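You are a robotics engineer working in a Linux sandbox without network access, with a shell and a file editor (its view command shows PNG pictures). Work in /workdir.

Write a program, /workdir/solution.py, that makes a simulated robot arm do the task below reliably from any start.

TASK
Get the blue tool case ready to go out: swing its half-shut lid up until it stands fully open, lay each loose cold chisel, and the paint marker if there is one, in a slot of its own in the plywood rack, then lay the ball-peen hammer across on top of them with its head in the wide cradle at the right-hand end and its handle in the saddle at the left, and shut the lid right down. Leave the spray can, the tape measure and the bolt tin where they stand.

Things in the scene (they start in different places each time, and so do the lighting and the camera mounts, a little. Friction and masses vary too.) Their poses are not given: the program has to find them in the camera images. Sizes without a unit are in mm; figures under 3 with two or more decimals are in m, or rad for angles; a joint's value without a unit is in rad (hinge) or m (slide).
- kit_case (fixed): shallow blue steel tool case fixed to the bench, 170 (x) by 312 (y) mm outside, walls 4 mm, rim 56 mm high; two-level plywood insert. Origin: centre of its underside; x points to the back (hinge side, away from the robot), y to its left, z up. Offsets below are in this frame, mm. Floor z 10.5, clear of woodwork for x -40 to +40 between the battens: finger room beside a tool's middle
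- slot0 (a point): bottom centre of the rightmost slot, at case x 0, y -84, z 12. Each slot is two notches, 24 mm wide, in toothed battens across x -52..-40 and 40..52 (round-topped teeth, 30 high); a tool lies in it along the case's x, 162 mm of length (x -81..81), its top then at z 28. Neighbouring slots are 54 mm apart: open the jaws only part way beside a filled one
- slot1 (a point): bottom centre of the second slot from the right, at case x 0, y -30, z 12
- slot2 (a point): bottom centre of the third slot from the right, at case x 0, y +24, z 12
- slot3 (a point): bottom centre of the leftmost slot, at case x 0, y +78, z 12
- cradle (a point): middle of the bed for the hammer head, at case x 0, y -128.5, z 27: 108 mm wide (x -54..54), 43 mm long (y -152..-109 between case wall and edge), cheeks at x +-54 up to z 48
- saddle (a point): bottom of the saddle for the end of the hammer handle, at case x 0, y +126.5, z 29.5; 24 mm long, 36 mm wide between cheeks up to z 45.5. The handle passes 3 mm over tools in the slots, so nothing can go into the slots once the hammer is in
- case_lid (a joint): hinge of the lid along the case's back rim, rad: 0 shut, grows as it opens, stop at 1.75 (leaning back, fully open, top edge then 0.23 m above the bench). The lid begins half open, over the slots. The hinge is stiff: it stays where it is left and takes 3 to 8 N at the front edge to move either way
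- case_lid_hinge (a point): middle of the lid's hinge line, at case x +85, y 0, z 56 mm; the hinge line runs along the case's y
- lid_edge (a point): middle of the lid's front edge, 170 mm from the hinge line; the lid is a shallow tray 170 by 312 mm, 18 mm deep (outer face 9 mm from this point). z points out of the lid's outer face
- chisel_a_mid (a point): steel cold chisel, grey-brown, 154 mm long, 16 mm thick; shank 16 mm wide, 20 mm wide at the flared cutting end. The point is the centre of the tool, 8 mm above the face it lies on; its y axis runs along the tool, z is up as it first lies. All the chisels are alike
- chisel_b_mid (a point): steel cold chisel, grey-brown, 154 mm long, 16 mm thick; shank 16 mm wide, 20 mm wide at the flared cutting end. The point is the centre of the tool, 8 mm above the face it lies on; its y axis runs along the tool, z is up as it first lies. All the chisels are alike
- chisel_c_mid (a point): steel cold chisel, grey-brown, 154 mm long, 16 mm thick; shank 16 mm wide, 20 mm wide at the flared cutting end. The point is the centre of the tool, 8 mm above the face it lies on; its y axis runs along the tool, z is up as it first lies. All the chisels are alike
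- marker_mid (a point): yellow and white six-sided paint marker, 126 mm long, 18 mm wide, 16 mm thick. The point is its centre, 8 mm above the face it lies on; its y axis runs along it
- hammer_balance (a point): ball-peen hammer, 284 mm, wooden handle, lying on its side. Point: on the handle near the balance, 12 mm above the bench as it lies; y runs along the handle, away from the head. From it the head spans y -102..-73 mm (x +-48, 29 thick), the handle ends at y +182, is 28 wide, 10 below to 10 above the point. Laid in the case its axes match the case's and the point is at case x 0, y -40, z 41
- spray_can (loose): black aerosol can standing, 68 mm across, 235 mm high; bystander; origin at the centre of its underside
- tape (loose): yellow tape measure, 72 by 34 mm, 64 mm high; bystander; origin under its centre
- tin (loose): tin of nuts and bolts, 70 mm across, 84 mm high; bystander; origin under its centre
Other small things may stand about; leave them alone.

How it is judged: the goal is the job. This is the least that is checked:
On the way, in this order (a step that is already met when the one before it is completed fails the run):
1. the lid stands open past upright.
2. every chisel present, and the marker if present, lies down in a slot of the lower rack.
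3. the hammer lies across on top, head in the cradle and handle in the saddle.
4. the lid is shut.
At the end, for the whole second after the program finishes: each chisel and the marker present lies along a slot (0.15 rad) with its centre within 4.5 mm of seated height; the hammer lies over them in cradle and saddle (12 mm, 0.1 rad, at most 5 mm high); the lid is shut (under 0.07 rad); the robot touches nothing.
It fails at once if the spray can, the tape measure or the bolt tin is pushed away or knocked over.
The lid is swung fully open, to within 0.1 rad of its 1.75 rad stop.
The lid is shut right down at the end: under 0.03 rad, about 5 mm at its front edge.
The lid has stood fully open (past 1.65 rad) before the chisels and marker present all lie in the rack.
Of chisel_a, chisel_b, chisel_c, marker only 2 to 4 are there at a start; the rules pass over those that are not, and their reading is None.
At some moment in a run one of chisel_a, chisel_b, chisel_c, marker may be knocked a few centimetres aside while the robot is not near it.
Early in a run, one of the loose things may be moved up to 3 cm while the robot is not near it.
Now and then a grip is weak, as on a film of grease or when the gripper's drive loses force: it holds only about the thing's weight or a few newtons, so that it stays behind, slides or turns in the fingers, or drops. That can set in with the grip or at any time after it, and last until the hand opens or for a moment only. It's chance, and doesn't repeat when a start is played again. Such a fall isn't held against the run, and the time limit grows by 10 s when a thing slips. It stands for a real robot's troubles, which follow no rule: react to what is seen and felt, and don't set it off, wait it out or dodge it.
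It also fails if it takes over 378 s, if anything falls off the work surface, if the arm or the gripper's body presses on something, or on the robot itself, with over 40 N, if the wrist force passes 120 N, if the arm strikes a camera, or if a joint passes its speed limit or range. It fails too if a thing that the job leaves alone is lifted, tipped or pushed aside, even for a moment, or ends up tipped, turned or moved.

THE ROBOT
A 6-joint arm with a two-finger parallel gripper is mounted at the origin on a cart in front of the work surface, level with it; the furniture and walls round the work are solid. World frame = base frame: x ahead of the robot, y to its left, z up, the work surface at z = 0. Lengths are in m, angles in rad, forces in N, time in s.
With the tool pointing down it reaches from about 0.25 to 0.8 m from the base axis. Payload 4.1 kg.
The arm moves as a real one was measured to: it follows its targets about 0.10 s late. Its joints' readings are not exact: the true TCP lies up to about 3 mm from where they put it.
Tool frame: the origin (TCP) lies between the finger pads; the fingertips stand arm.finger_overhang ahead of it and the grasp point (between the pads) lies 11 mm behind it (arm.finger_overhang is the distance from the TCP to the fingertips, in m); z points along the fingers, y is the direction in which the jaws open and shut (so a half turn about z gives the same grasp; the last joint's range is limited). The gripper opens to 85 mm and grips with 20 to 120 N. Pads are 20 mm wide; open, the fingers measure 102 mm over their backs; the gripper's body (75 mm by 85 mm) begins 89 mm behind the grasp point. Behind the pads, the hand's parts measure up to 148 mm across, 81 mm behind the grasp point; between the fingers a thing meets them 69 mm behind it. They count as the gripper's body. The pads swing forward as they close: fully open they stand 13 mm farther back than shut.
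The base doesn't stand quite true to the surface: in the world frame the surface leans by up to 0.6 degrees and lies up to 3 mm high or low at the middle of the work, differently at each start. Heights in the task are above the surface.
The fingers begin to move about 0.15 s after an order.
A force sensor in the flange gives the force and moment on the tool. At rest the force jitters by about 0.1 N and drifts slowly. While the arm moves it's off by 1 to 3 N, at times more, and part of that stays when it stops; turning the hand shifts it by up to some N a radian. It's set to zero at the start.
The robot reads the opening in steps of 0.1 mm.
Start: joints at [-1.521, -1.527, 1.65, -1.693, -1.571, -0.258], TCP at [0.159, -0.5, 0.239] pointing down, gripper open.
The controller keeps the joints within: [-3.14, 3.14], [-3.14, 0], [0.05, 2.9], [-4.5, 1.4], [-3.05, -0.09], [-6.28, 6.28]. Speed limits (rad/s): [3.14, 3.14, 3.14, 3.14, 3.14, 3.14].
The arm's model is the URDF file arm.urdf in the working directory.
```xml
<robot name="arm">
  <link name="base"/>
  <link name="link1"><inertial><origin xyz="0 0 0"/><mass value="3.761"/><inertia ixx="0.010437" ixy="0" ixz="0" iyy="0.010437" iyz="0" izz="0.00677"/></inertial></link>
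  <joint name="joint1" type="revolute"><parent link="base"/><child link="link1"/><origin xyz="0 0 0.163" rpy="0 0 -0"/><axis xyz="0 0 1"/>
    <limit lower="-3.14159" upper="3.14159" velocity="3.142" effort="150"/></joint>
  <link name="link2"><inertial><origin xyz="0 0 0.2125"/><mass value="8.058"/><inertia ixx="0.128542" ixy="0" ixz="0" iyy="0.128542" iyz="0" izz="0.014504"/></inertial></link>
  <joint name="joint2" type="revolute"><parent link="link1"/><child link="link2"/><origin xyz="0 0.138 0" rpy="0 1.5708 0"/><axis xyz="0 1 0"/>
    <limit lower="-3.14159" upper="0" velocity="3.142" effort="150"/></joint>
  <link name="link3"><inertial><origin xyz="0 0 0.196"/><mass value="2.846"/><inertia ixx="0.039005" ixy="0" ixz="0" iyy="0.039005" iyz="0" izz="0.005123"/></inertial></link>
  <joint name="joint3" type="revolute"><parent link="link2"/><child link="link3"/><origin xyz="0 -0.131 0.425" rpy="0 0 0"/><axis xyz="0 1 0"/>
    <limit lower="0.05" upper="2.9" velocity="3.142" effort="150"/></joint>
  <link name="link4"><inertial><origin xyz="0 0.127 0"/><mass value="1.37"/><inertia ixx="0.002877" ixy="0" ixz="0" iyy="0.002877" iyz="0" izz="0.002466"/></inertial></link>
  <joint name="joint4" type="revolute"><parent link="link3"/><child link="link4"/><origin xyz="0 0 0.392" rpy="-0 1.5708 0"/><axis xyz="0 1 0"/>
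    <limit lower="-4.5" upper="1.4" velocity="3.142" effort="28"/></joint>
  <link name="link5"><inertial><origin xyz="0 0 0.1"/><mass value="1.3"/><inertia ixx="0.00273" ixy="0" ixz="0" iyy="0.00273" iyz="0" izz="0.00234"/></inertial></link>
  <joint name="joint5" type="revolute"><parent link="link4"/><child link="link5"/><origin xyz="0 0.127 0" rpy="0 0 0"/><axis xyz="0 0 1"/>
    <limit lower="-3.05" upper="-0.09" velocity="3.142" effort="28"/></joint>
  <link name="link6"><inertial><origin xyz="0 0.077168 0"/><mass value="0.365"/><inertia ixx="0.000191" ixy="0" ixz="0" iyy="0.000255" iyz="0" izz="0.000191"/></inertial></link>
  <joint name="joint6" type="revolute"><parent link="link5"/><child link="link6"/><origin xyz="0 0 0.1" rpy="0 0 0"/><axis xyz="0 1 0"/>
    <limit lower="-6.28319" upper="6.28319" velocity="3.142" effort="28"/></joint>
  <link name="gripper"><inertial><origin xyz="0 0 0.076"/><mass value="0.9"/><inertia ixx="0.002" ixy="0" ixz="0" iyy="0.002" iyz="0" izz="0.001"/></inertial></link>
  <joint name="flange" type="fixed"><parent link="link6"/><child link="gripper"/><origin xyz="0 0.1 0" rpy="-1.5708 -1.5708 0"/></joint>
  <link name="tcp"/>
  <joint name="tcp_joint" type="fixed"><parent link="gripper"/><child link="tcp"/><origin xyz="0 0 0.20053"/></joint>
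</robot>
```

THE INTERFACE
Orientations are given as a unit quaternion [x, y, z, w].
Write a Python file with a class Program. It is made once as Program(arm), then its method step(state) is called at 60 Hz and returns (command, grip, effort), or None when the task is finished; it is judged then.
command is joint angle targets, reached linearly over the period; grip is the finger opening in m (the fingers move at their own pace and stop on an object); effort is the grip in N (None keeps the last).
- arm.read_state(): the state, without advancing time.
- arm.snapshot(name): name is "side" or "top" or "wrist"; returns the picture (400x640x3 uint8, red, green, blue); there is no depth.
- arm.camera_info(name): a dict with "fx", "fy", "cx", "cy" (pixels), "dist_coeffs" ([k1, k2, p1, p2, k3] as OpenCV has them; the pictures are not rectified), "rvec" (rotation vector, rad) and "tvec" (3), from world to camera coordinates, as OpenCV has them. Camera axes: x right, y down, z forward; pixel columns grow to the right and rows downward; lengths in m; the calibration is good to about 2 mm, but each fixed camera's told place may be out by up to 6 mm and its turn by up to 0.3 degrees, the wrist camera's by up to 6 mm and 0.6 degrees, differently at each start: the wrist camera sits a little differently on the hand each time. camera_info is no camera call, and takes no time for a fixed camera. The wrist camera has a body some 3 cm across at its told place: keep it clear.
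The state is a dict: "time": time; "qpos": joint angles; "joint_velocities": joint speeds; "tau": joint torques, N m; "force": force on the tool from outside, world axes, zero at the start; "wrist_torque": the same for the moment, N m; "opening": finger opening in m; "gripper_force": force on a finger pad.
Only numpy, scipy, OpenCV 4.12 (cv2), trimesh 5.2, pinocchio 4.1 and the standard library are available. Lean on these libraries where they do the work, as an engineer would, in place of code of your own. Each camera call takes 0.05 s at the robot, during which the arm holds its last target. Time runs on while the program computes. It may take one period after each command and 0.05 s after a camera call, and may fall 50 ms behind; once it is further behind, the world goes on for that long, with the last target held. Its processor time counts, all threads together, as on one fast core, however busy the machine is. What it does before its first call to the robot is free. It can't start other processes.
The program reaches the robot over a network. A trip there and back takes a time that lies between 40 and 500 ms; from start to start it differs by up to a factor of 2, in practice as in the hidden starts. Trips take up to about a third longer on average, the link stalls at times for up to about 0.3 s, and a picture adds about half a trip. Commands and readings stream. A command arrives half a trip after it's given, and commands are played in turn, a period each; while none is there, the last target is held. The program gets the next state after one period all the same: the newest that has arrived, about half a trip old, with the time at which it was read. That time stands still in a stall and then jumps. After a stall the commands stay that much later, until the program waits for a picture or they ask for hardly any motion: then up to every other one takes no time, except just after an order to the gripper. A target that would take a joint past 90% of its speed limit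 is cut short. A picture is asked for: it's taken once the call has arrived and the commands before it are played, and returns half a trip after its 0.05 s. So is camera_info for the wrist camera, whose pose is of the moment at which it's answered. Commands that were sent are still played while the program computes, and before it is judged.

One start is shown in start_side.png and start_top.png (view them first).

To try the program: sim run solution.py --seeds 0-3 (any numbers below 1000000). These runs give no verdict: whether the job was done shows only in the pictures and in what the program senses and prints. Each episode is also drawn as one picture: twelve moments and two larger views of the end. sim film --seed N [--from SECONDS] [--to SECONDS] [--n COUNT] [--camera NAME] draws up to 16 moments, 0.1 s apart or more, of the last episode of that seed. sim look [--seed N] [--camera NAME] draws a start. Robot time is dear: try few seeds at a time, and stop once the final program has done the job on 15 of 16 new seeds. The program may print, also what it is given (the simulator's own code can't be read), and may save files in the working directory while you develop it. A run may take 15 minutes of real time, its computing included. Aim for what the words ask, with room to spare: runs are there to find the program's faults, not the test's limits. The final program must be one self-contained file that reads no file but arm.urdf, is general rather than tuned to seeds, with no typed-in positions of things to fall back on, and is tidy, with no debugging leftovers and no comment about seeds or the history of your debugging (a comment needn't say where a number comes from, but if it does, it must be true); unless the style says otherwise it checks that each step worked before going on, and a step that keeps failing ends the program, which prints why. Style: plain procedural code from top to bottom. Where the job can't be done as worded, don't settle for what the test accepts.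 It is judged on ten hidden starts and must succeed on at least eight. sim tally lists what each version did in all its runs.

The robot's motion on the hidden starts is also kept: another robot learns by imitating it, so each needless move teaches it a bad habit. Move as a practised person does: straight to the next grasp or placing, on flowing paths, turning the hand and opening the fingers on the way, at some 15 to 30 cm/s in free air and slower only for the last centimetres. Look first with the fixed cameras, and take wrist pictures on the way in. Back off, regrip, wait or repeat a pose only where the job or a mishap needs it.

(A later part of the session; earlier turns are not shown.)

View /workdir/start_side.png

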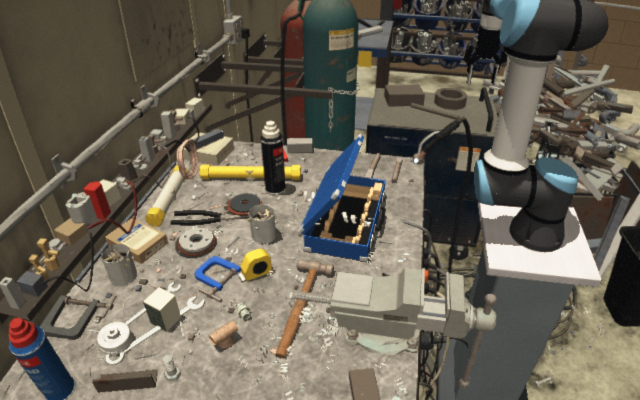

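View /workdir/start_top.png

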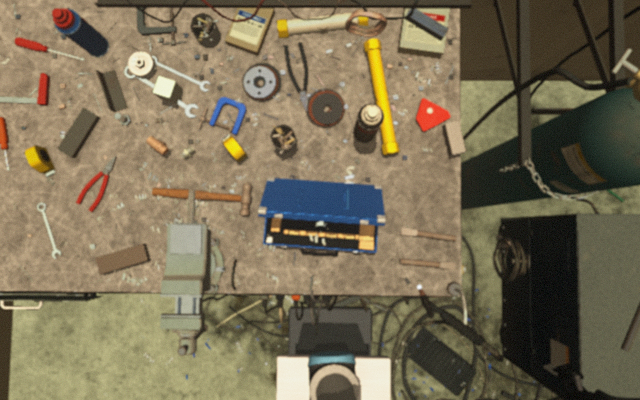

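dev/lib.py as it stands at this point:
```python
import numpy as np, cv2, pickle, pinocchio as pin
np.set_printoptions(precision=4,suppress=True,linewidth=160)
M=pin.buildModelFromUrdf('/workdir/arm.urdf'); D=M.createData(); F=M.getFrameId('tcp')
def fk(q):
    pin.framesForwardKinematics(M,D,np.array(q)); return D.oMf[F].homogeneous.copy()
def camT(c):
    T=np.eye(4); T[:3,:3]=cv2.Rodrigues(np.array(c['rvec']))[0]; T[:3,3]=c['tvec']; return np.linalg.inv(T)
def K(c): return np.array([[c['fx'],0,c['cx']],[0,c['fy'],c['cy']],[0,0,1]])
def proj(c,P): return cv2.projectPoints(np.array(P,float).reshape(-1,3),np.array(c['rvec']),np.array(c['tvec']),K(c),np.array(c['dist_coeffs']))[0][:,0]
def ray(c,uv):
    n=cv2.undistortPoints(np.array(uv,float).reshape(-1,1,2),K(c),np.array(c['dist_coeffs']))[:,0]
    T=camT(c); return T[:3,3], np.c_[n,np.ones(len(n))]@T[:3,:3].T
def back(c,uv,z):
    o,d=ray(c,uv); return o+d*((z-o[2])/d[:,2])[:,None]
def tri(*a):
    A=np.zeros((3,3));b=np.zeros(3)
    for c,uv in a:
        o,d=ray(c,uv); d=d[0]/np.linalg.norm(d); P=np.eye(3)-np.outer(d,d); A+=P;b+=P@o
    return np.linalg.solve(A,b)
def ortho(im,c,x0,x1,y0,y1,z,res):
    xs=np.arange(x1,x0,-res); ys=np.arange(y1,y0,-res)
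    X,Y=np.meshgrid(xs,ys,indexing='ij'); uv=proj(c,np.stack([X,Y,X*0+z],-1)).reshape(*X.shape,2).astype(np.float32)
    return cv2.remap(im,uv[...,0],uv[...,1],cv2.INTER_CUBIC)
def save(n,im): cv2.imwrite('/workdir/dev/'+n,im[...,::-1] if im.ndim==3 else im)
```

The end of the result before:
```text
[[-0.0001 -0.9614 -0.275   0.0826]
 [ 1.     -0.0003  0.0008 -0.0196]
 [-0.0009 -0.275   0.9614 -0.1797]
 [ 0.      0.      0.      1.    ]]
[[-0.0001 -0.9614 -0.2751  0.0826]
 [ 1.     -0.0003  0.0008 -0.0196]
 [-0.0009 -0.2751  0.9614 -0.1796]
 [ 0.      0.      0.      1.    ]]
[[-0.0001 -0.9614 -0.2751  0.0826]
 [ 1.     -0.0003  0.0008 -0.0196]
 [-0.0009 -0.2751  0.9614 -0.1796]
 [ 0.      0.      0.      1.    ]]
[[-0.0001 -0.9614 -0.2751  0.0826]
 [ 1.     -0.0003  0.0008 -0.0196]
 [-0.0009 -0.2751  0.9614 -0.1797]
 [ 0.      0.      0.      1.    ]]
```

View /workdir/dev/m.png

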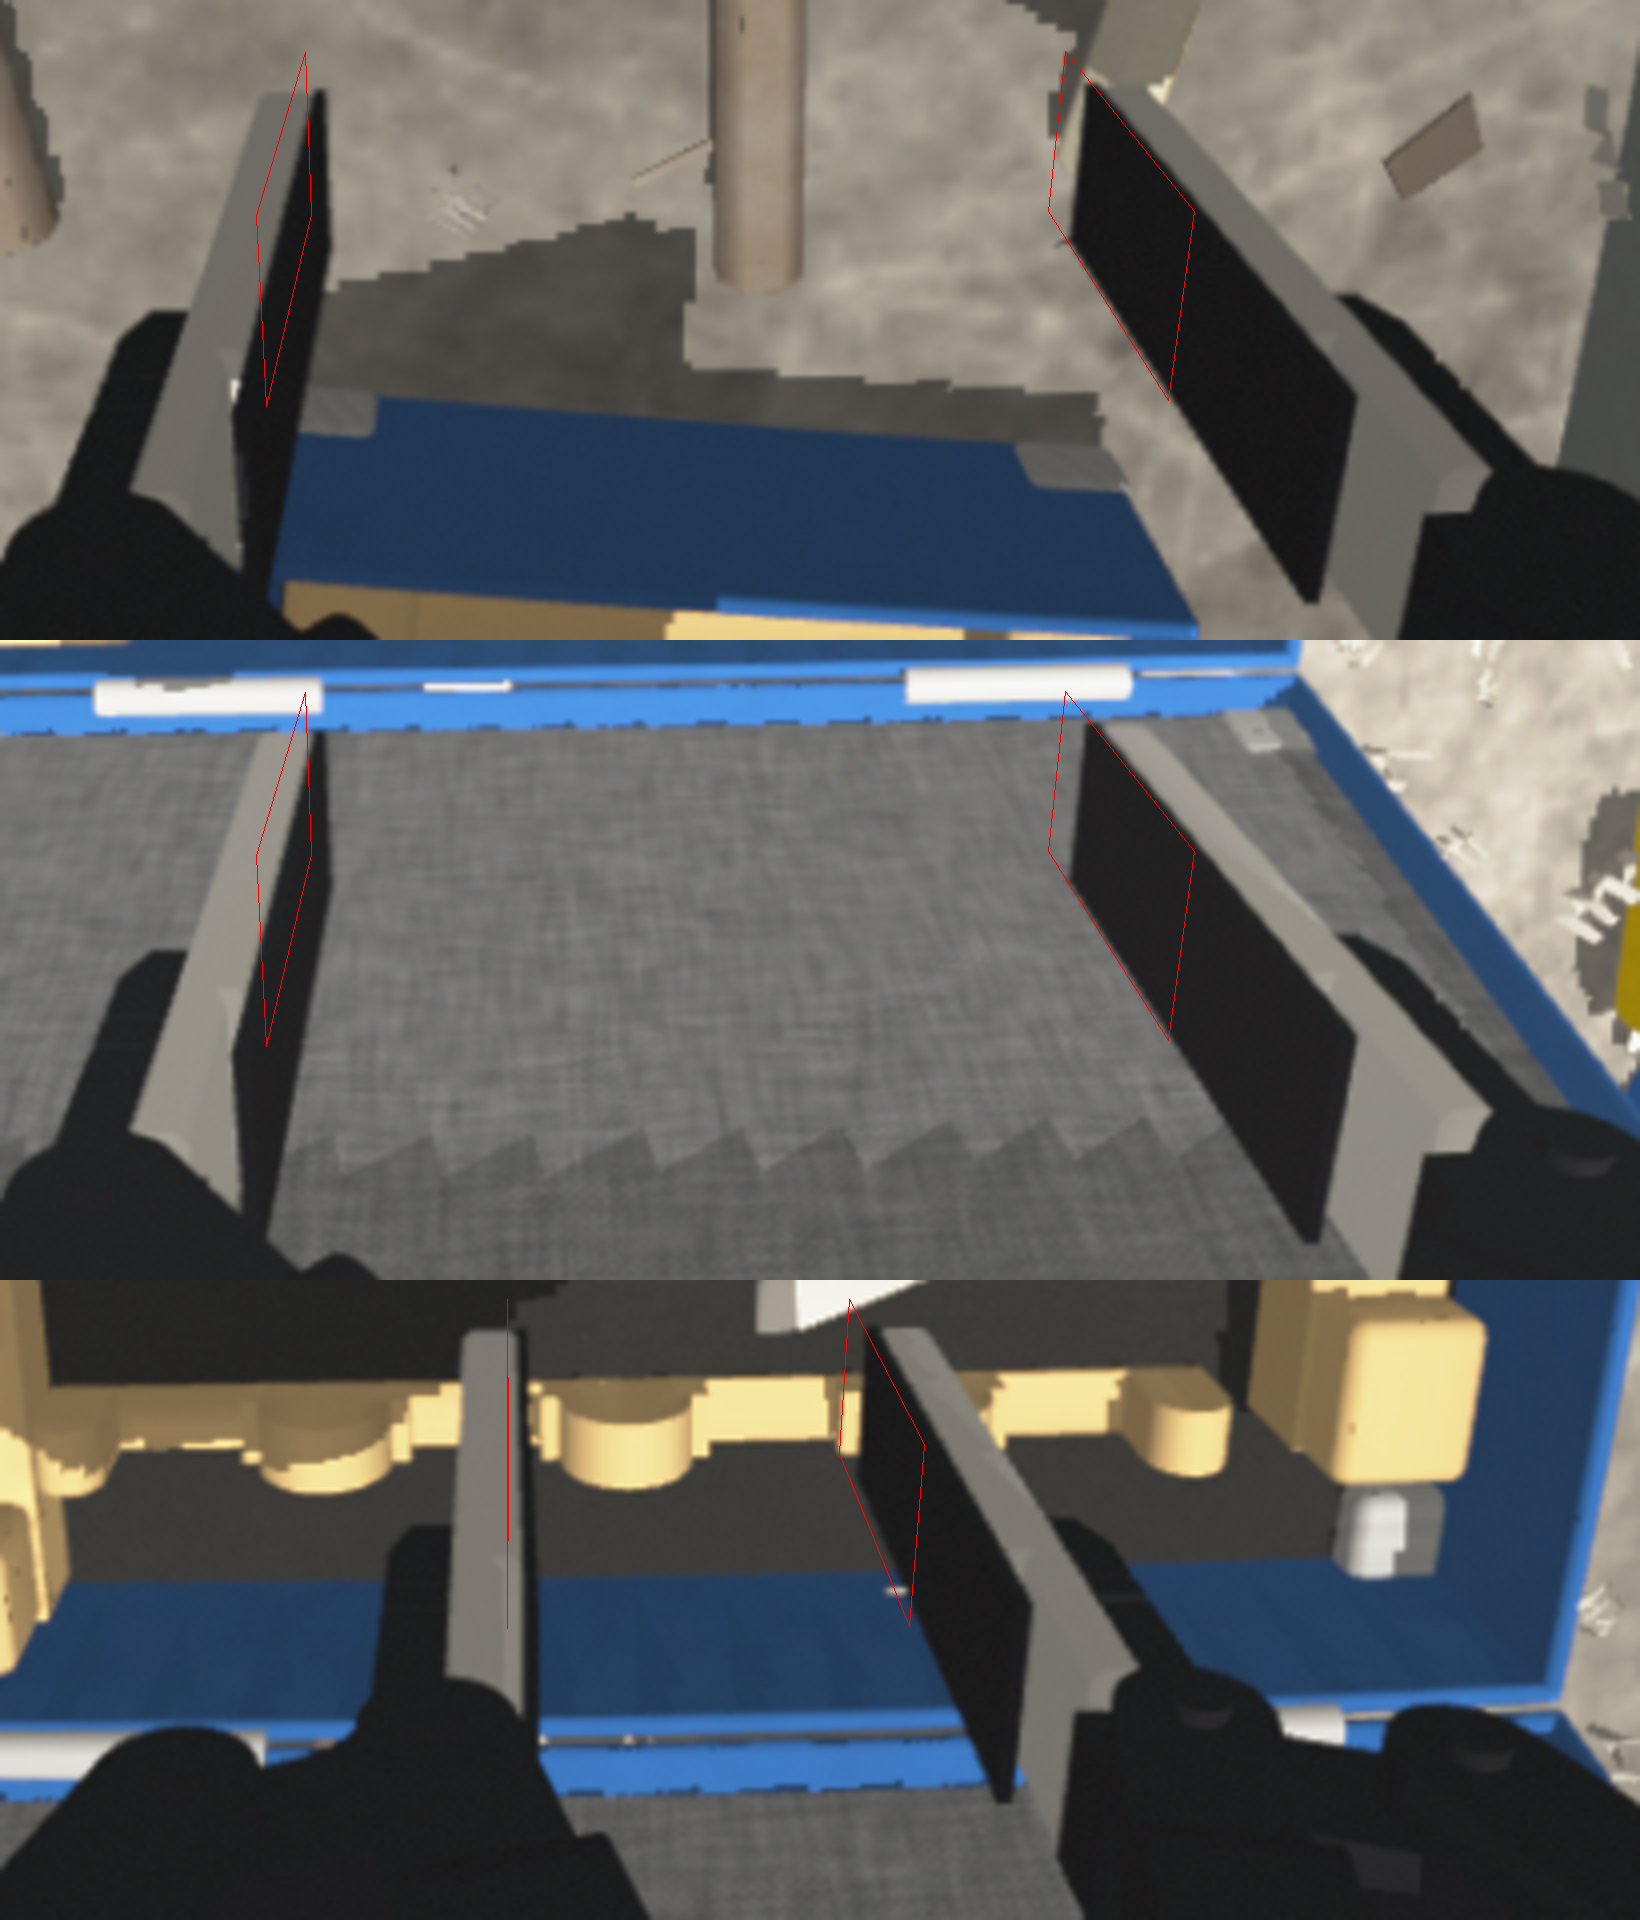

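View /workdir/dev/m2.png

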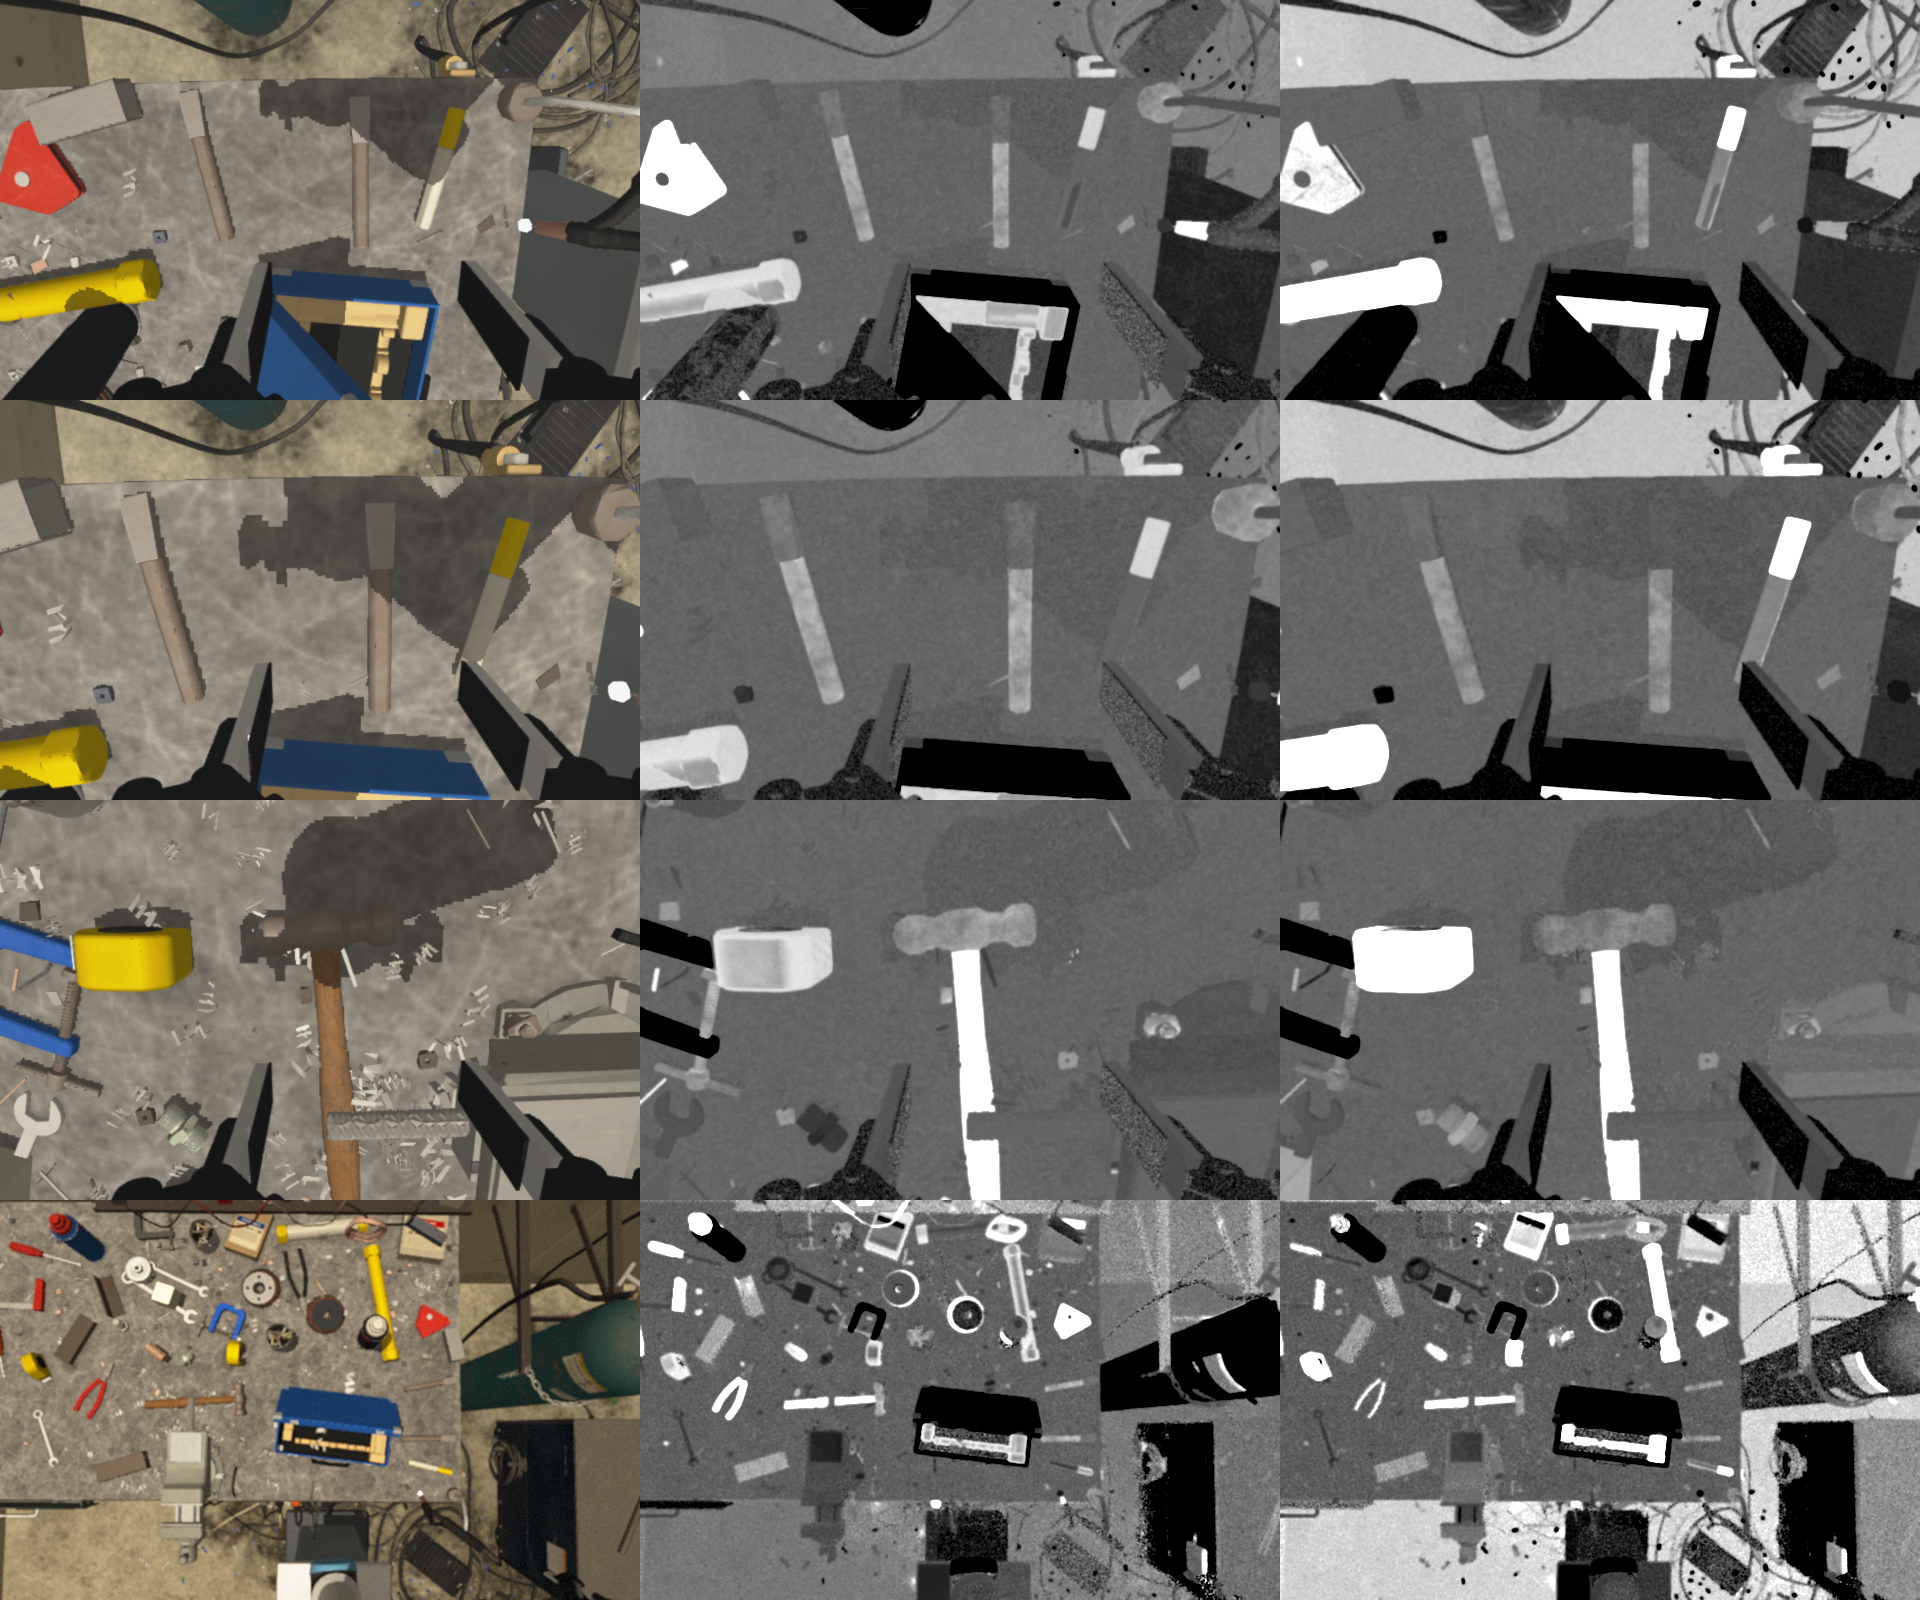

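```bash
cd /workdir/dev; for s in 12 13 14 15 16 17 18 19 20 21 22 23; do f=$(sim look --seed $s --camera top | awk '{print $2}'); mv $f top_$s.png; done; for s in 0 1 2 3 4 5 6 7 8 9 10 11; do f=$(sim look --seed $s --camera wrist | awk '{print $2}'); mv $f wr_$s.png; done;  python3 -c "
from lib import *
o=[];o2=[]
for s in range(24):
    im=cv2.imread(f'top_{s}.png')[...,::-1]
    f=cv2.GaussianBlur(im.astype(np.float32),(0,0),.8)+3
    a=np.log(f[...,0]/f[...,1]); a-=np.median(a[150:290,100:450])
    A=np.uint8(np.clip(100+a*1200,0,255))[...,None].repeat(3,2)
    o.append(cv2.resize(np.hstack([im[160:300,380:470],A[160:300,380:470]]),None,fx=1.8,fy=1.8,interpolation=cv2.INTER_CUBIC))
    o2.append(cv2.resize(im[130:250,130:280],None,fx=2.1,fy=2.1,interpolation=cv2.INTER_CUBIC))
save('m.png',np.vstack([np.hstack(o[i*6:i*6+6]) for i in range(4)]))
save('m2.png',np.vstack([np.hstack(o2[i*6:i*6+6]) for i in range(4)]))
o=[cv2.imread(f'wr_{s}.png')[150:,:,::-1] for s in range(12)]
save('m3.png',np.vstack([np.hstack(o[i*3:i*3+3]) for i in range(4)]))
"
```

View /workdir/dev/m.png

View /workdir/dev/m2.png

View /workdir/dev/m3.png

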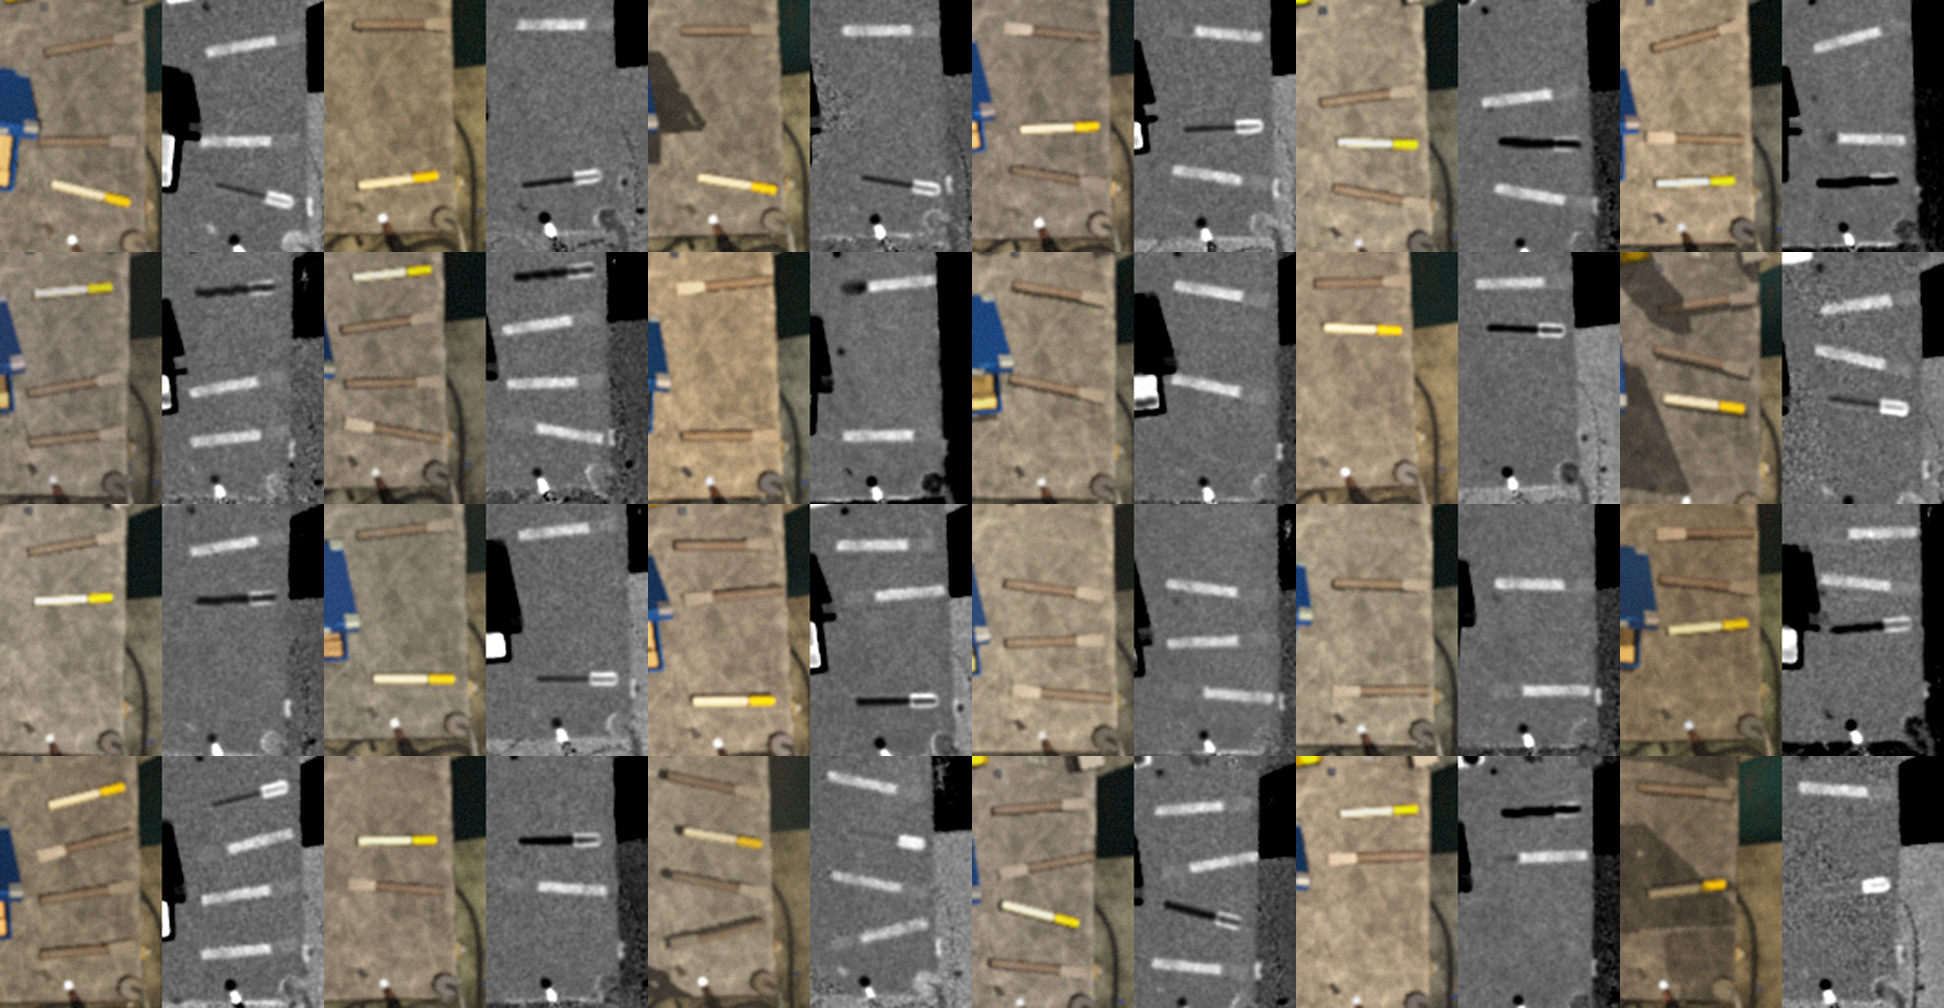

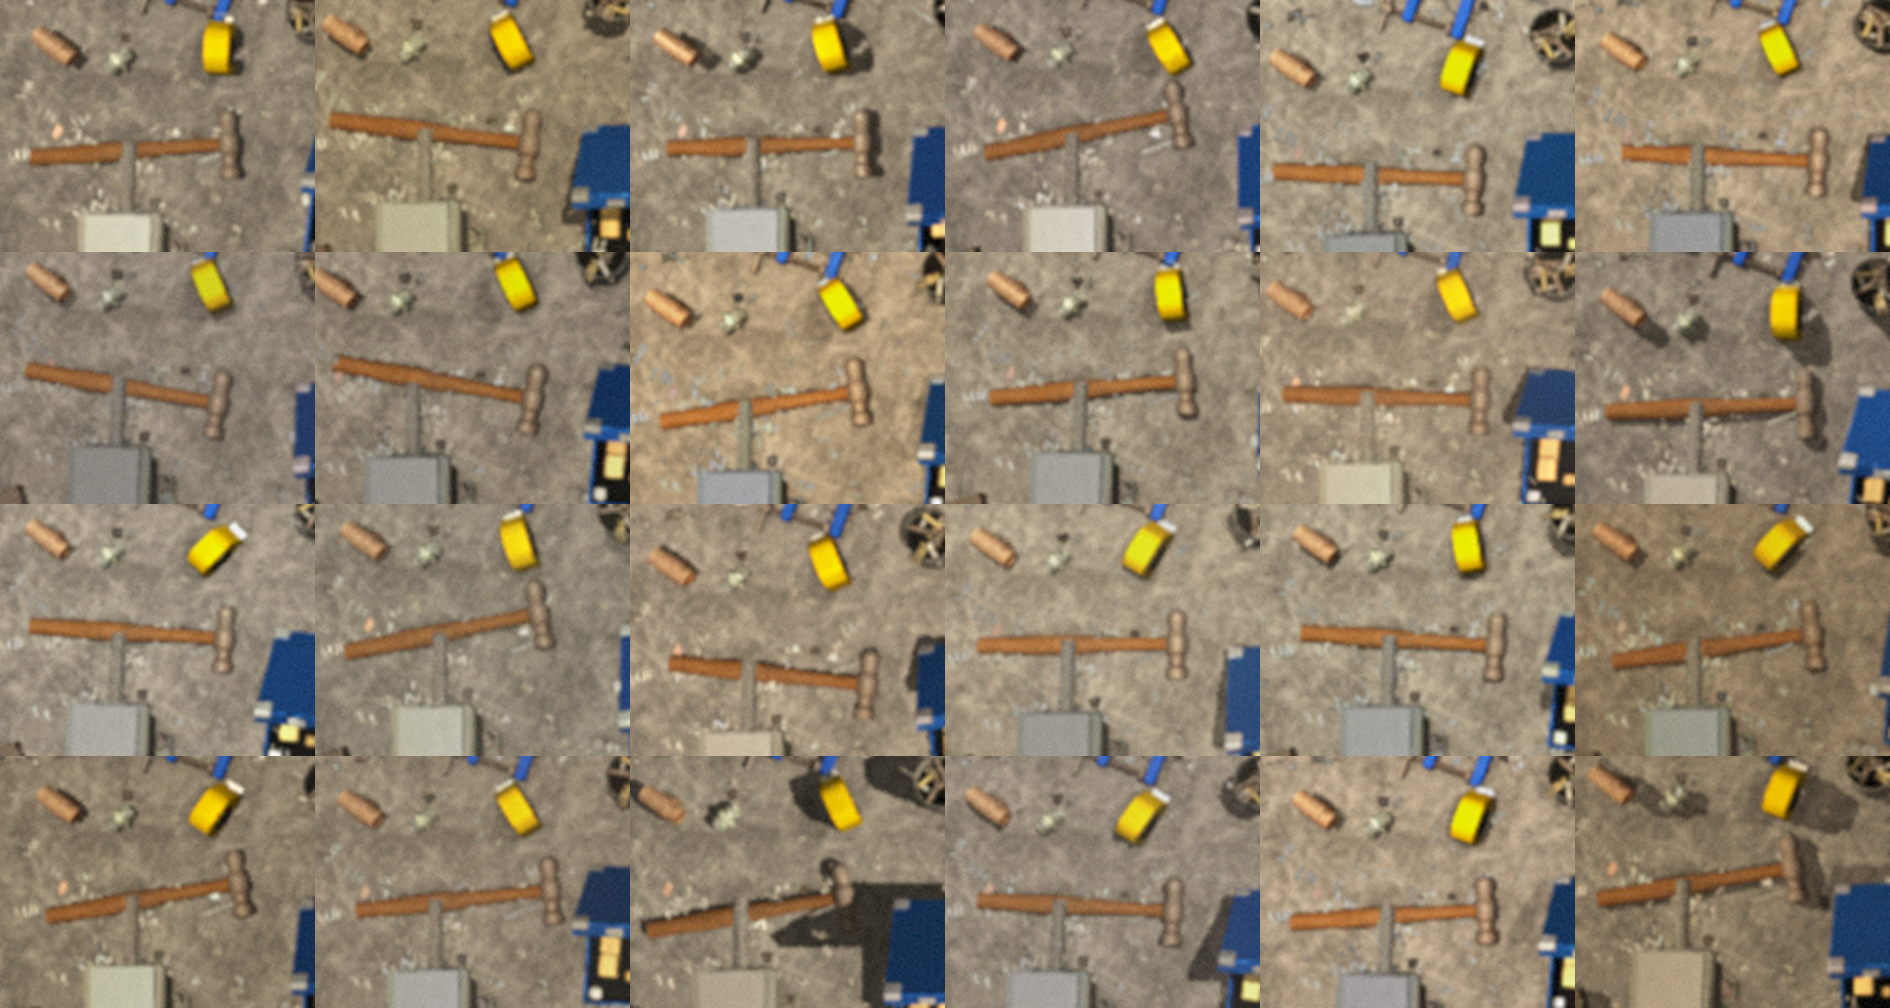

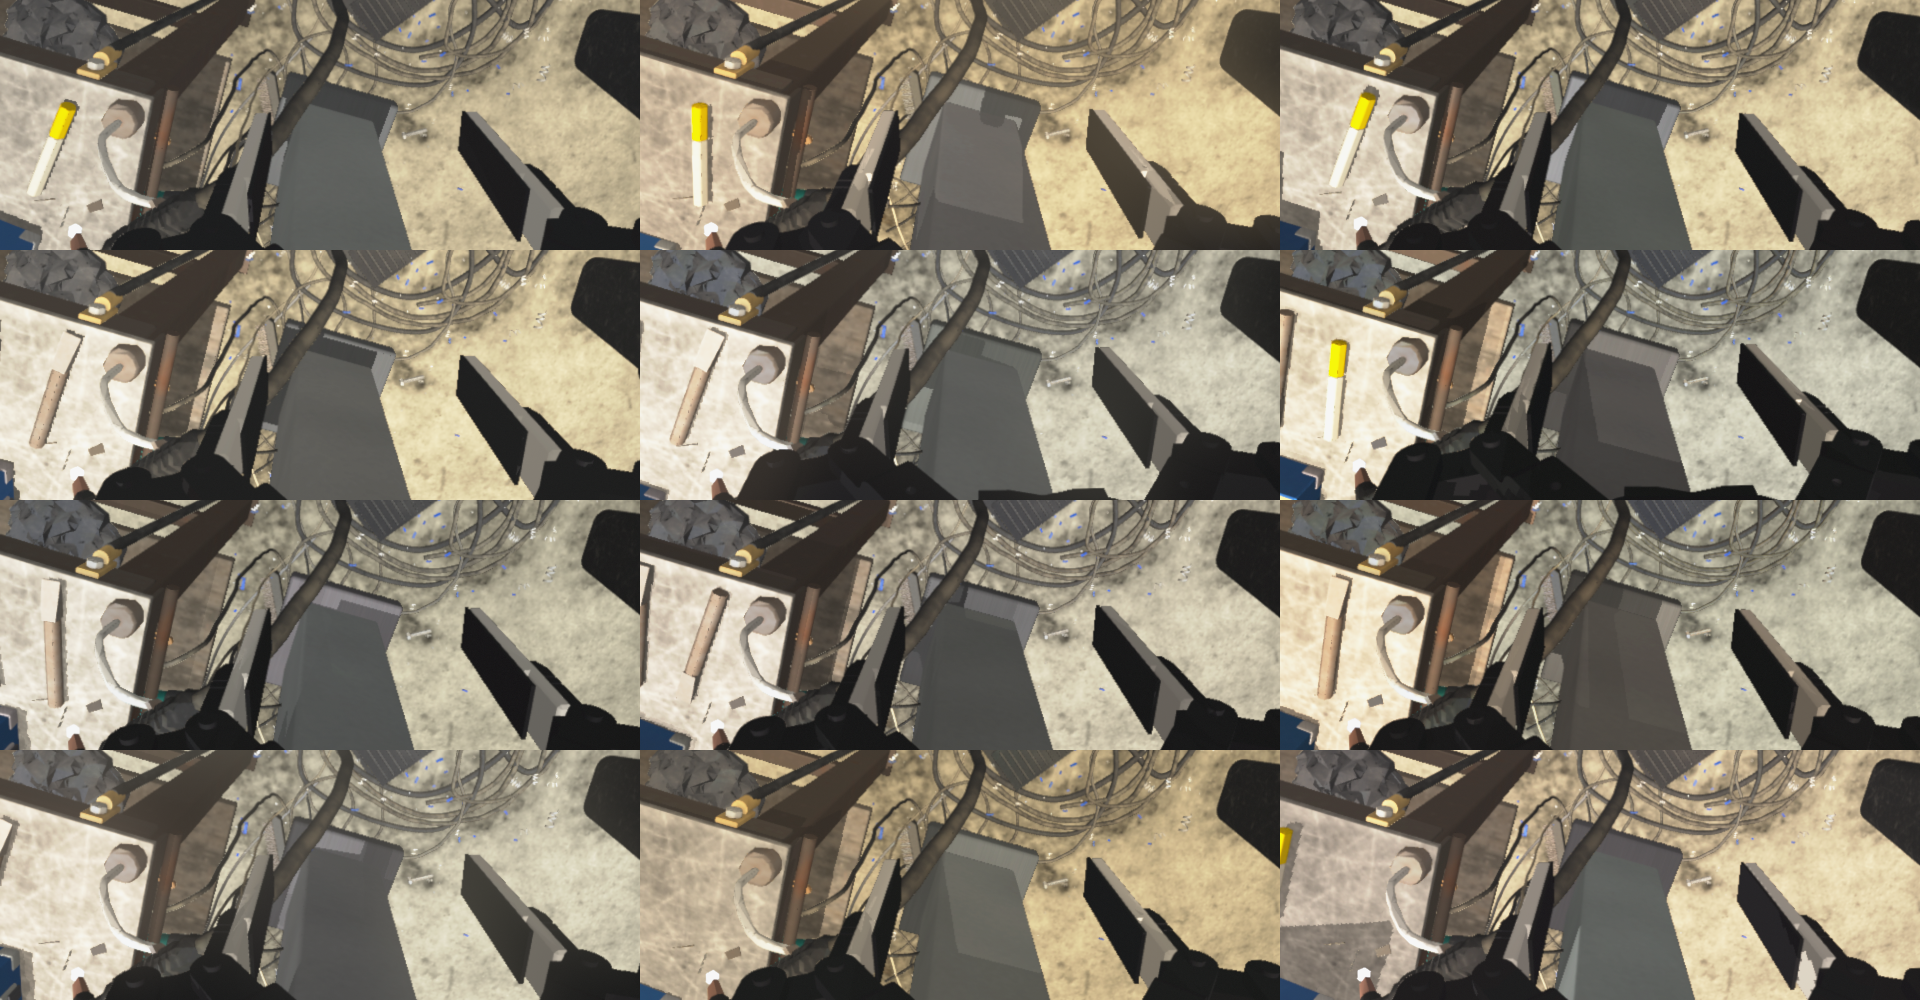

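```bash
cd /workdir/dev; cat > padfit.py <<'E'
from lib import *
from scipy.optimize import least_squares
from scipy.spatial.transform import Rotation as Ro
d=pickle.load(open('p1.pkl','rb'))
c=d['start'][1]; X0=np.linalg.inv(fk(d['start'][2]['qpos']))@camT(c)
def pr(X,P):
    Pc=(P-X[:3,3])@X[:3,:3]; n=Pc[:,:2]/Pc[:,2:]; r=(n*n).sum(1,keepdims=True)
    return n*(1+c['dist_coeffs'][0]*r)*c['fx']+[c['cx'],c['cy']]
def mount(p):
    X=X0.copy(); X[:3,3]+=p[:3]; X[:3,:3]=Ro.from_rotvec(p[3:6]).as_matrix()@X[:3,:3]; return X
def pts(g,h=.08536/2,z=-.005):
    w,L,t=g
    S=[((w,h,z),(-w,h,z),10),((-w,h,z),(-w,h,z-L),24),((-w,h+t,z-L),(w,h+t,z-L),12),((w,h+t,z-L),(w,h+t,z),24),
       ((-w,-h,z),(w,-h,z),10),((-w,-h,z-L*.85),(-w,-h,z),20),((w,-h-t,z),(w,-h-t,z-L),24)]
    P=[];Tn=[]
    for a,b,n in S:
        a,b=np.array(a),np.array(b); u=np.linspace(.1,.9,n)[:,None]; P.append(a+u*(b-a)); Tn.append(np.tile((b-a)*.01,(n,1)))
    return np.vstack(P),np.vstack(Tn)
def samp(f,uv): return cv2.remap(f,uv[...,0].astype(np.float32),uv[...,1].astype(np.float32),cv2.INTER_LINEAR,borderMode=cv2.BORDER_REPLICATE)
def model(p,g,**k):
    P,Tn=pts(g,**k); X=mount(p); uv=pr(X,P); t=pr(X,P+Tn)-uv; t/=np.linalg.norm(t,axis=1)[:,None]
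    return uv,np.c_[-t[:,1],t[:,0]]
sig=np.array([.004]*3+[.006]*3)
def fit(im,g,**k):
    f=im.astype(np.float32).mean(2); lf=np.log(cv2.GaussianBlur(f,(0,0),1)+10)
    p=np.zeros(6); uv,n=model(p,g,**k)
    sh=np.mgrid[-22:23,-22:23].reshape(2,-1).T
    q=uv[None]+sh[:,None]; sc=np.clip(samp(lf,q+2*n)-samp(lf,q-2*n),-.3,.5).sum(1); uv=uv+sh[sc.argmax()]
    for R in (5,3,2,2):
        s=np.arange(-R,R+.1,.25); q=uv[:,None]+s[:,None]*n[:,None]
        G=samp(f,q+.75*n[:,None])-samp(f,q-.75*n[:,None]); i=G.argmax(1); m=G.max(1)
        W=np.clip(G-.6*m[:,None],0,None)*(abs(s-s[i][:,None])<1.3); off=(W*s).sum(1)/(W.sum(1)+1e-9); ok=m>6
        tg=uv+off[:,None]*n; n0=n
        r=least_squares(lambda p:np.r_[((model(p,g,**k)[0]-tg)*n0).sum(1)[ok]/.4,p/sig],p,loss='cauchy',x_scale=sig); p=r.x; uv,n=model(p,g,**k)
    return p,tg,n0,ok
ims=[cv2.imread(f'wr_{s}.png')[...,::-1] for s in range(12)]
g=np.array([.011,.065,.0018])
for it in range(3):
    R=[fit(im,g) for im in ims]
    def res(x): return np.concatenate([np.r_[((model(x[3+6*i:9+6*i],x[:3])[0]-r[1])*r[2]).sum(1)[r[3]]/.4,x[3+6*i:9+6*i]/sig] for i,r in enumerate(R)])
    r=least_squares(res,np.r_[g,np.concatenate([r[0] for r in R])],loss='cauchy',x_scale=.001); g=r.x[:3]; print(g*1000,np.median(abs(r.fun))*.4)
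P=r.x[3:].reshape(-1,6)*1000; print(P,P.mean(0))
for k in ['start','tools_hi','tools','lid0','open0','open1','ham']: print(k,fit(d[k][0],g,h=d[k][2]['opening']/2)[0]*1000)
print(fit(d['open2'][0],g,h=d['open2'][2]['opening']/2,z=.0065)[0]*1000)
o=[]
for im,r in list(zip(ims,R))[:4]:
    b=cv2.resize(im[240:400,190:600],None,fx=4,fy=4,interpolation=cv2.INTER_CUBIC)
    for u in model(r[0],g)[0]: cv2.circle(b,tuple(np.int32((u-[190,240]+.5)*4)),1,(255,0,0),-1)
    o.append(b)
save('m.png',np.vstack(o[:2]))
E
python3 padfit.py
```

View /workdir/dev/m.png

```text
[10.5346 63.3412  1.2242] 0.12923432838680882
[10.0117 61.5947  1.1905] 0.08825009682325442
[ 9.92   61.5291  1.2197] 0.09986761593786071
[[ 3.0998 -3.1352  1.8878 -7.8847  1.9373  5.5549]
 [ 2.0386  3.1697  0.9142 -1.9857  2.2398  1.707 ]
 [ 4.365  -1.021  -0.6706  5.5429  0.781  -3.3146]
 [-0.7977 -1.1057  2.3852 -3.7781  4.5016  2.9303]
 [-1.3326 -0.5801 -4.5884 -1.7909  2.0364  5.8245]
 [-4.1289 -2.0725 -2.3742  1.9177  0.0903 -3.1678]
 [-0.1072 -2.5162  4.3054 -2.3656  3.006   3.763 ]
 [-0.4836  1.8092  1.1729  2.7891  5.429   6.3808]
 [ 1.2692  1.8549  1.3672  5.9498  1.7999 -4.4001]
 [ 0.646  -2.7588  2.1213  2.7197 -5.4961 -0.2533]
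 [ 3.4418  2.8645 -2.8245 -3.8217  0.6891  3.5969]
 [ 4.7446 -0.8362 -1.8257  9.3547  1.3136  2.7011]] [ 1.0629 -0.3606  0.1559  0.5539  1.5273  1.7769]
start [ 3.0037 -3.3988  1.5221 -8.085   2.5609  3.3613]
tools_hi [ 2.859  -3.5464  1.4158 -8.2368  3.2572  2.0894]
tools [ 2.9988 -3.5011  1.5137 -8.2495  2.4552  2.5364]
lid0 [ 2.977  -3.4428  1.4443 -7.4305  2.5608  2.0658]
open0 [ 2.9656 -3.5741  1.4656 -8.1949  2.5453  1.7641]
open1 [ 3.1254 -3.4483  1.5618 -8.0745  1.7012  2.8759]
ham [ 3.0722 -3.5344  1.5657 -8.7557  1.7564  2.9714]
[ 2.8398 -3.0806  1.5031 -6.9353  3.7796  4.982 ]
```

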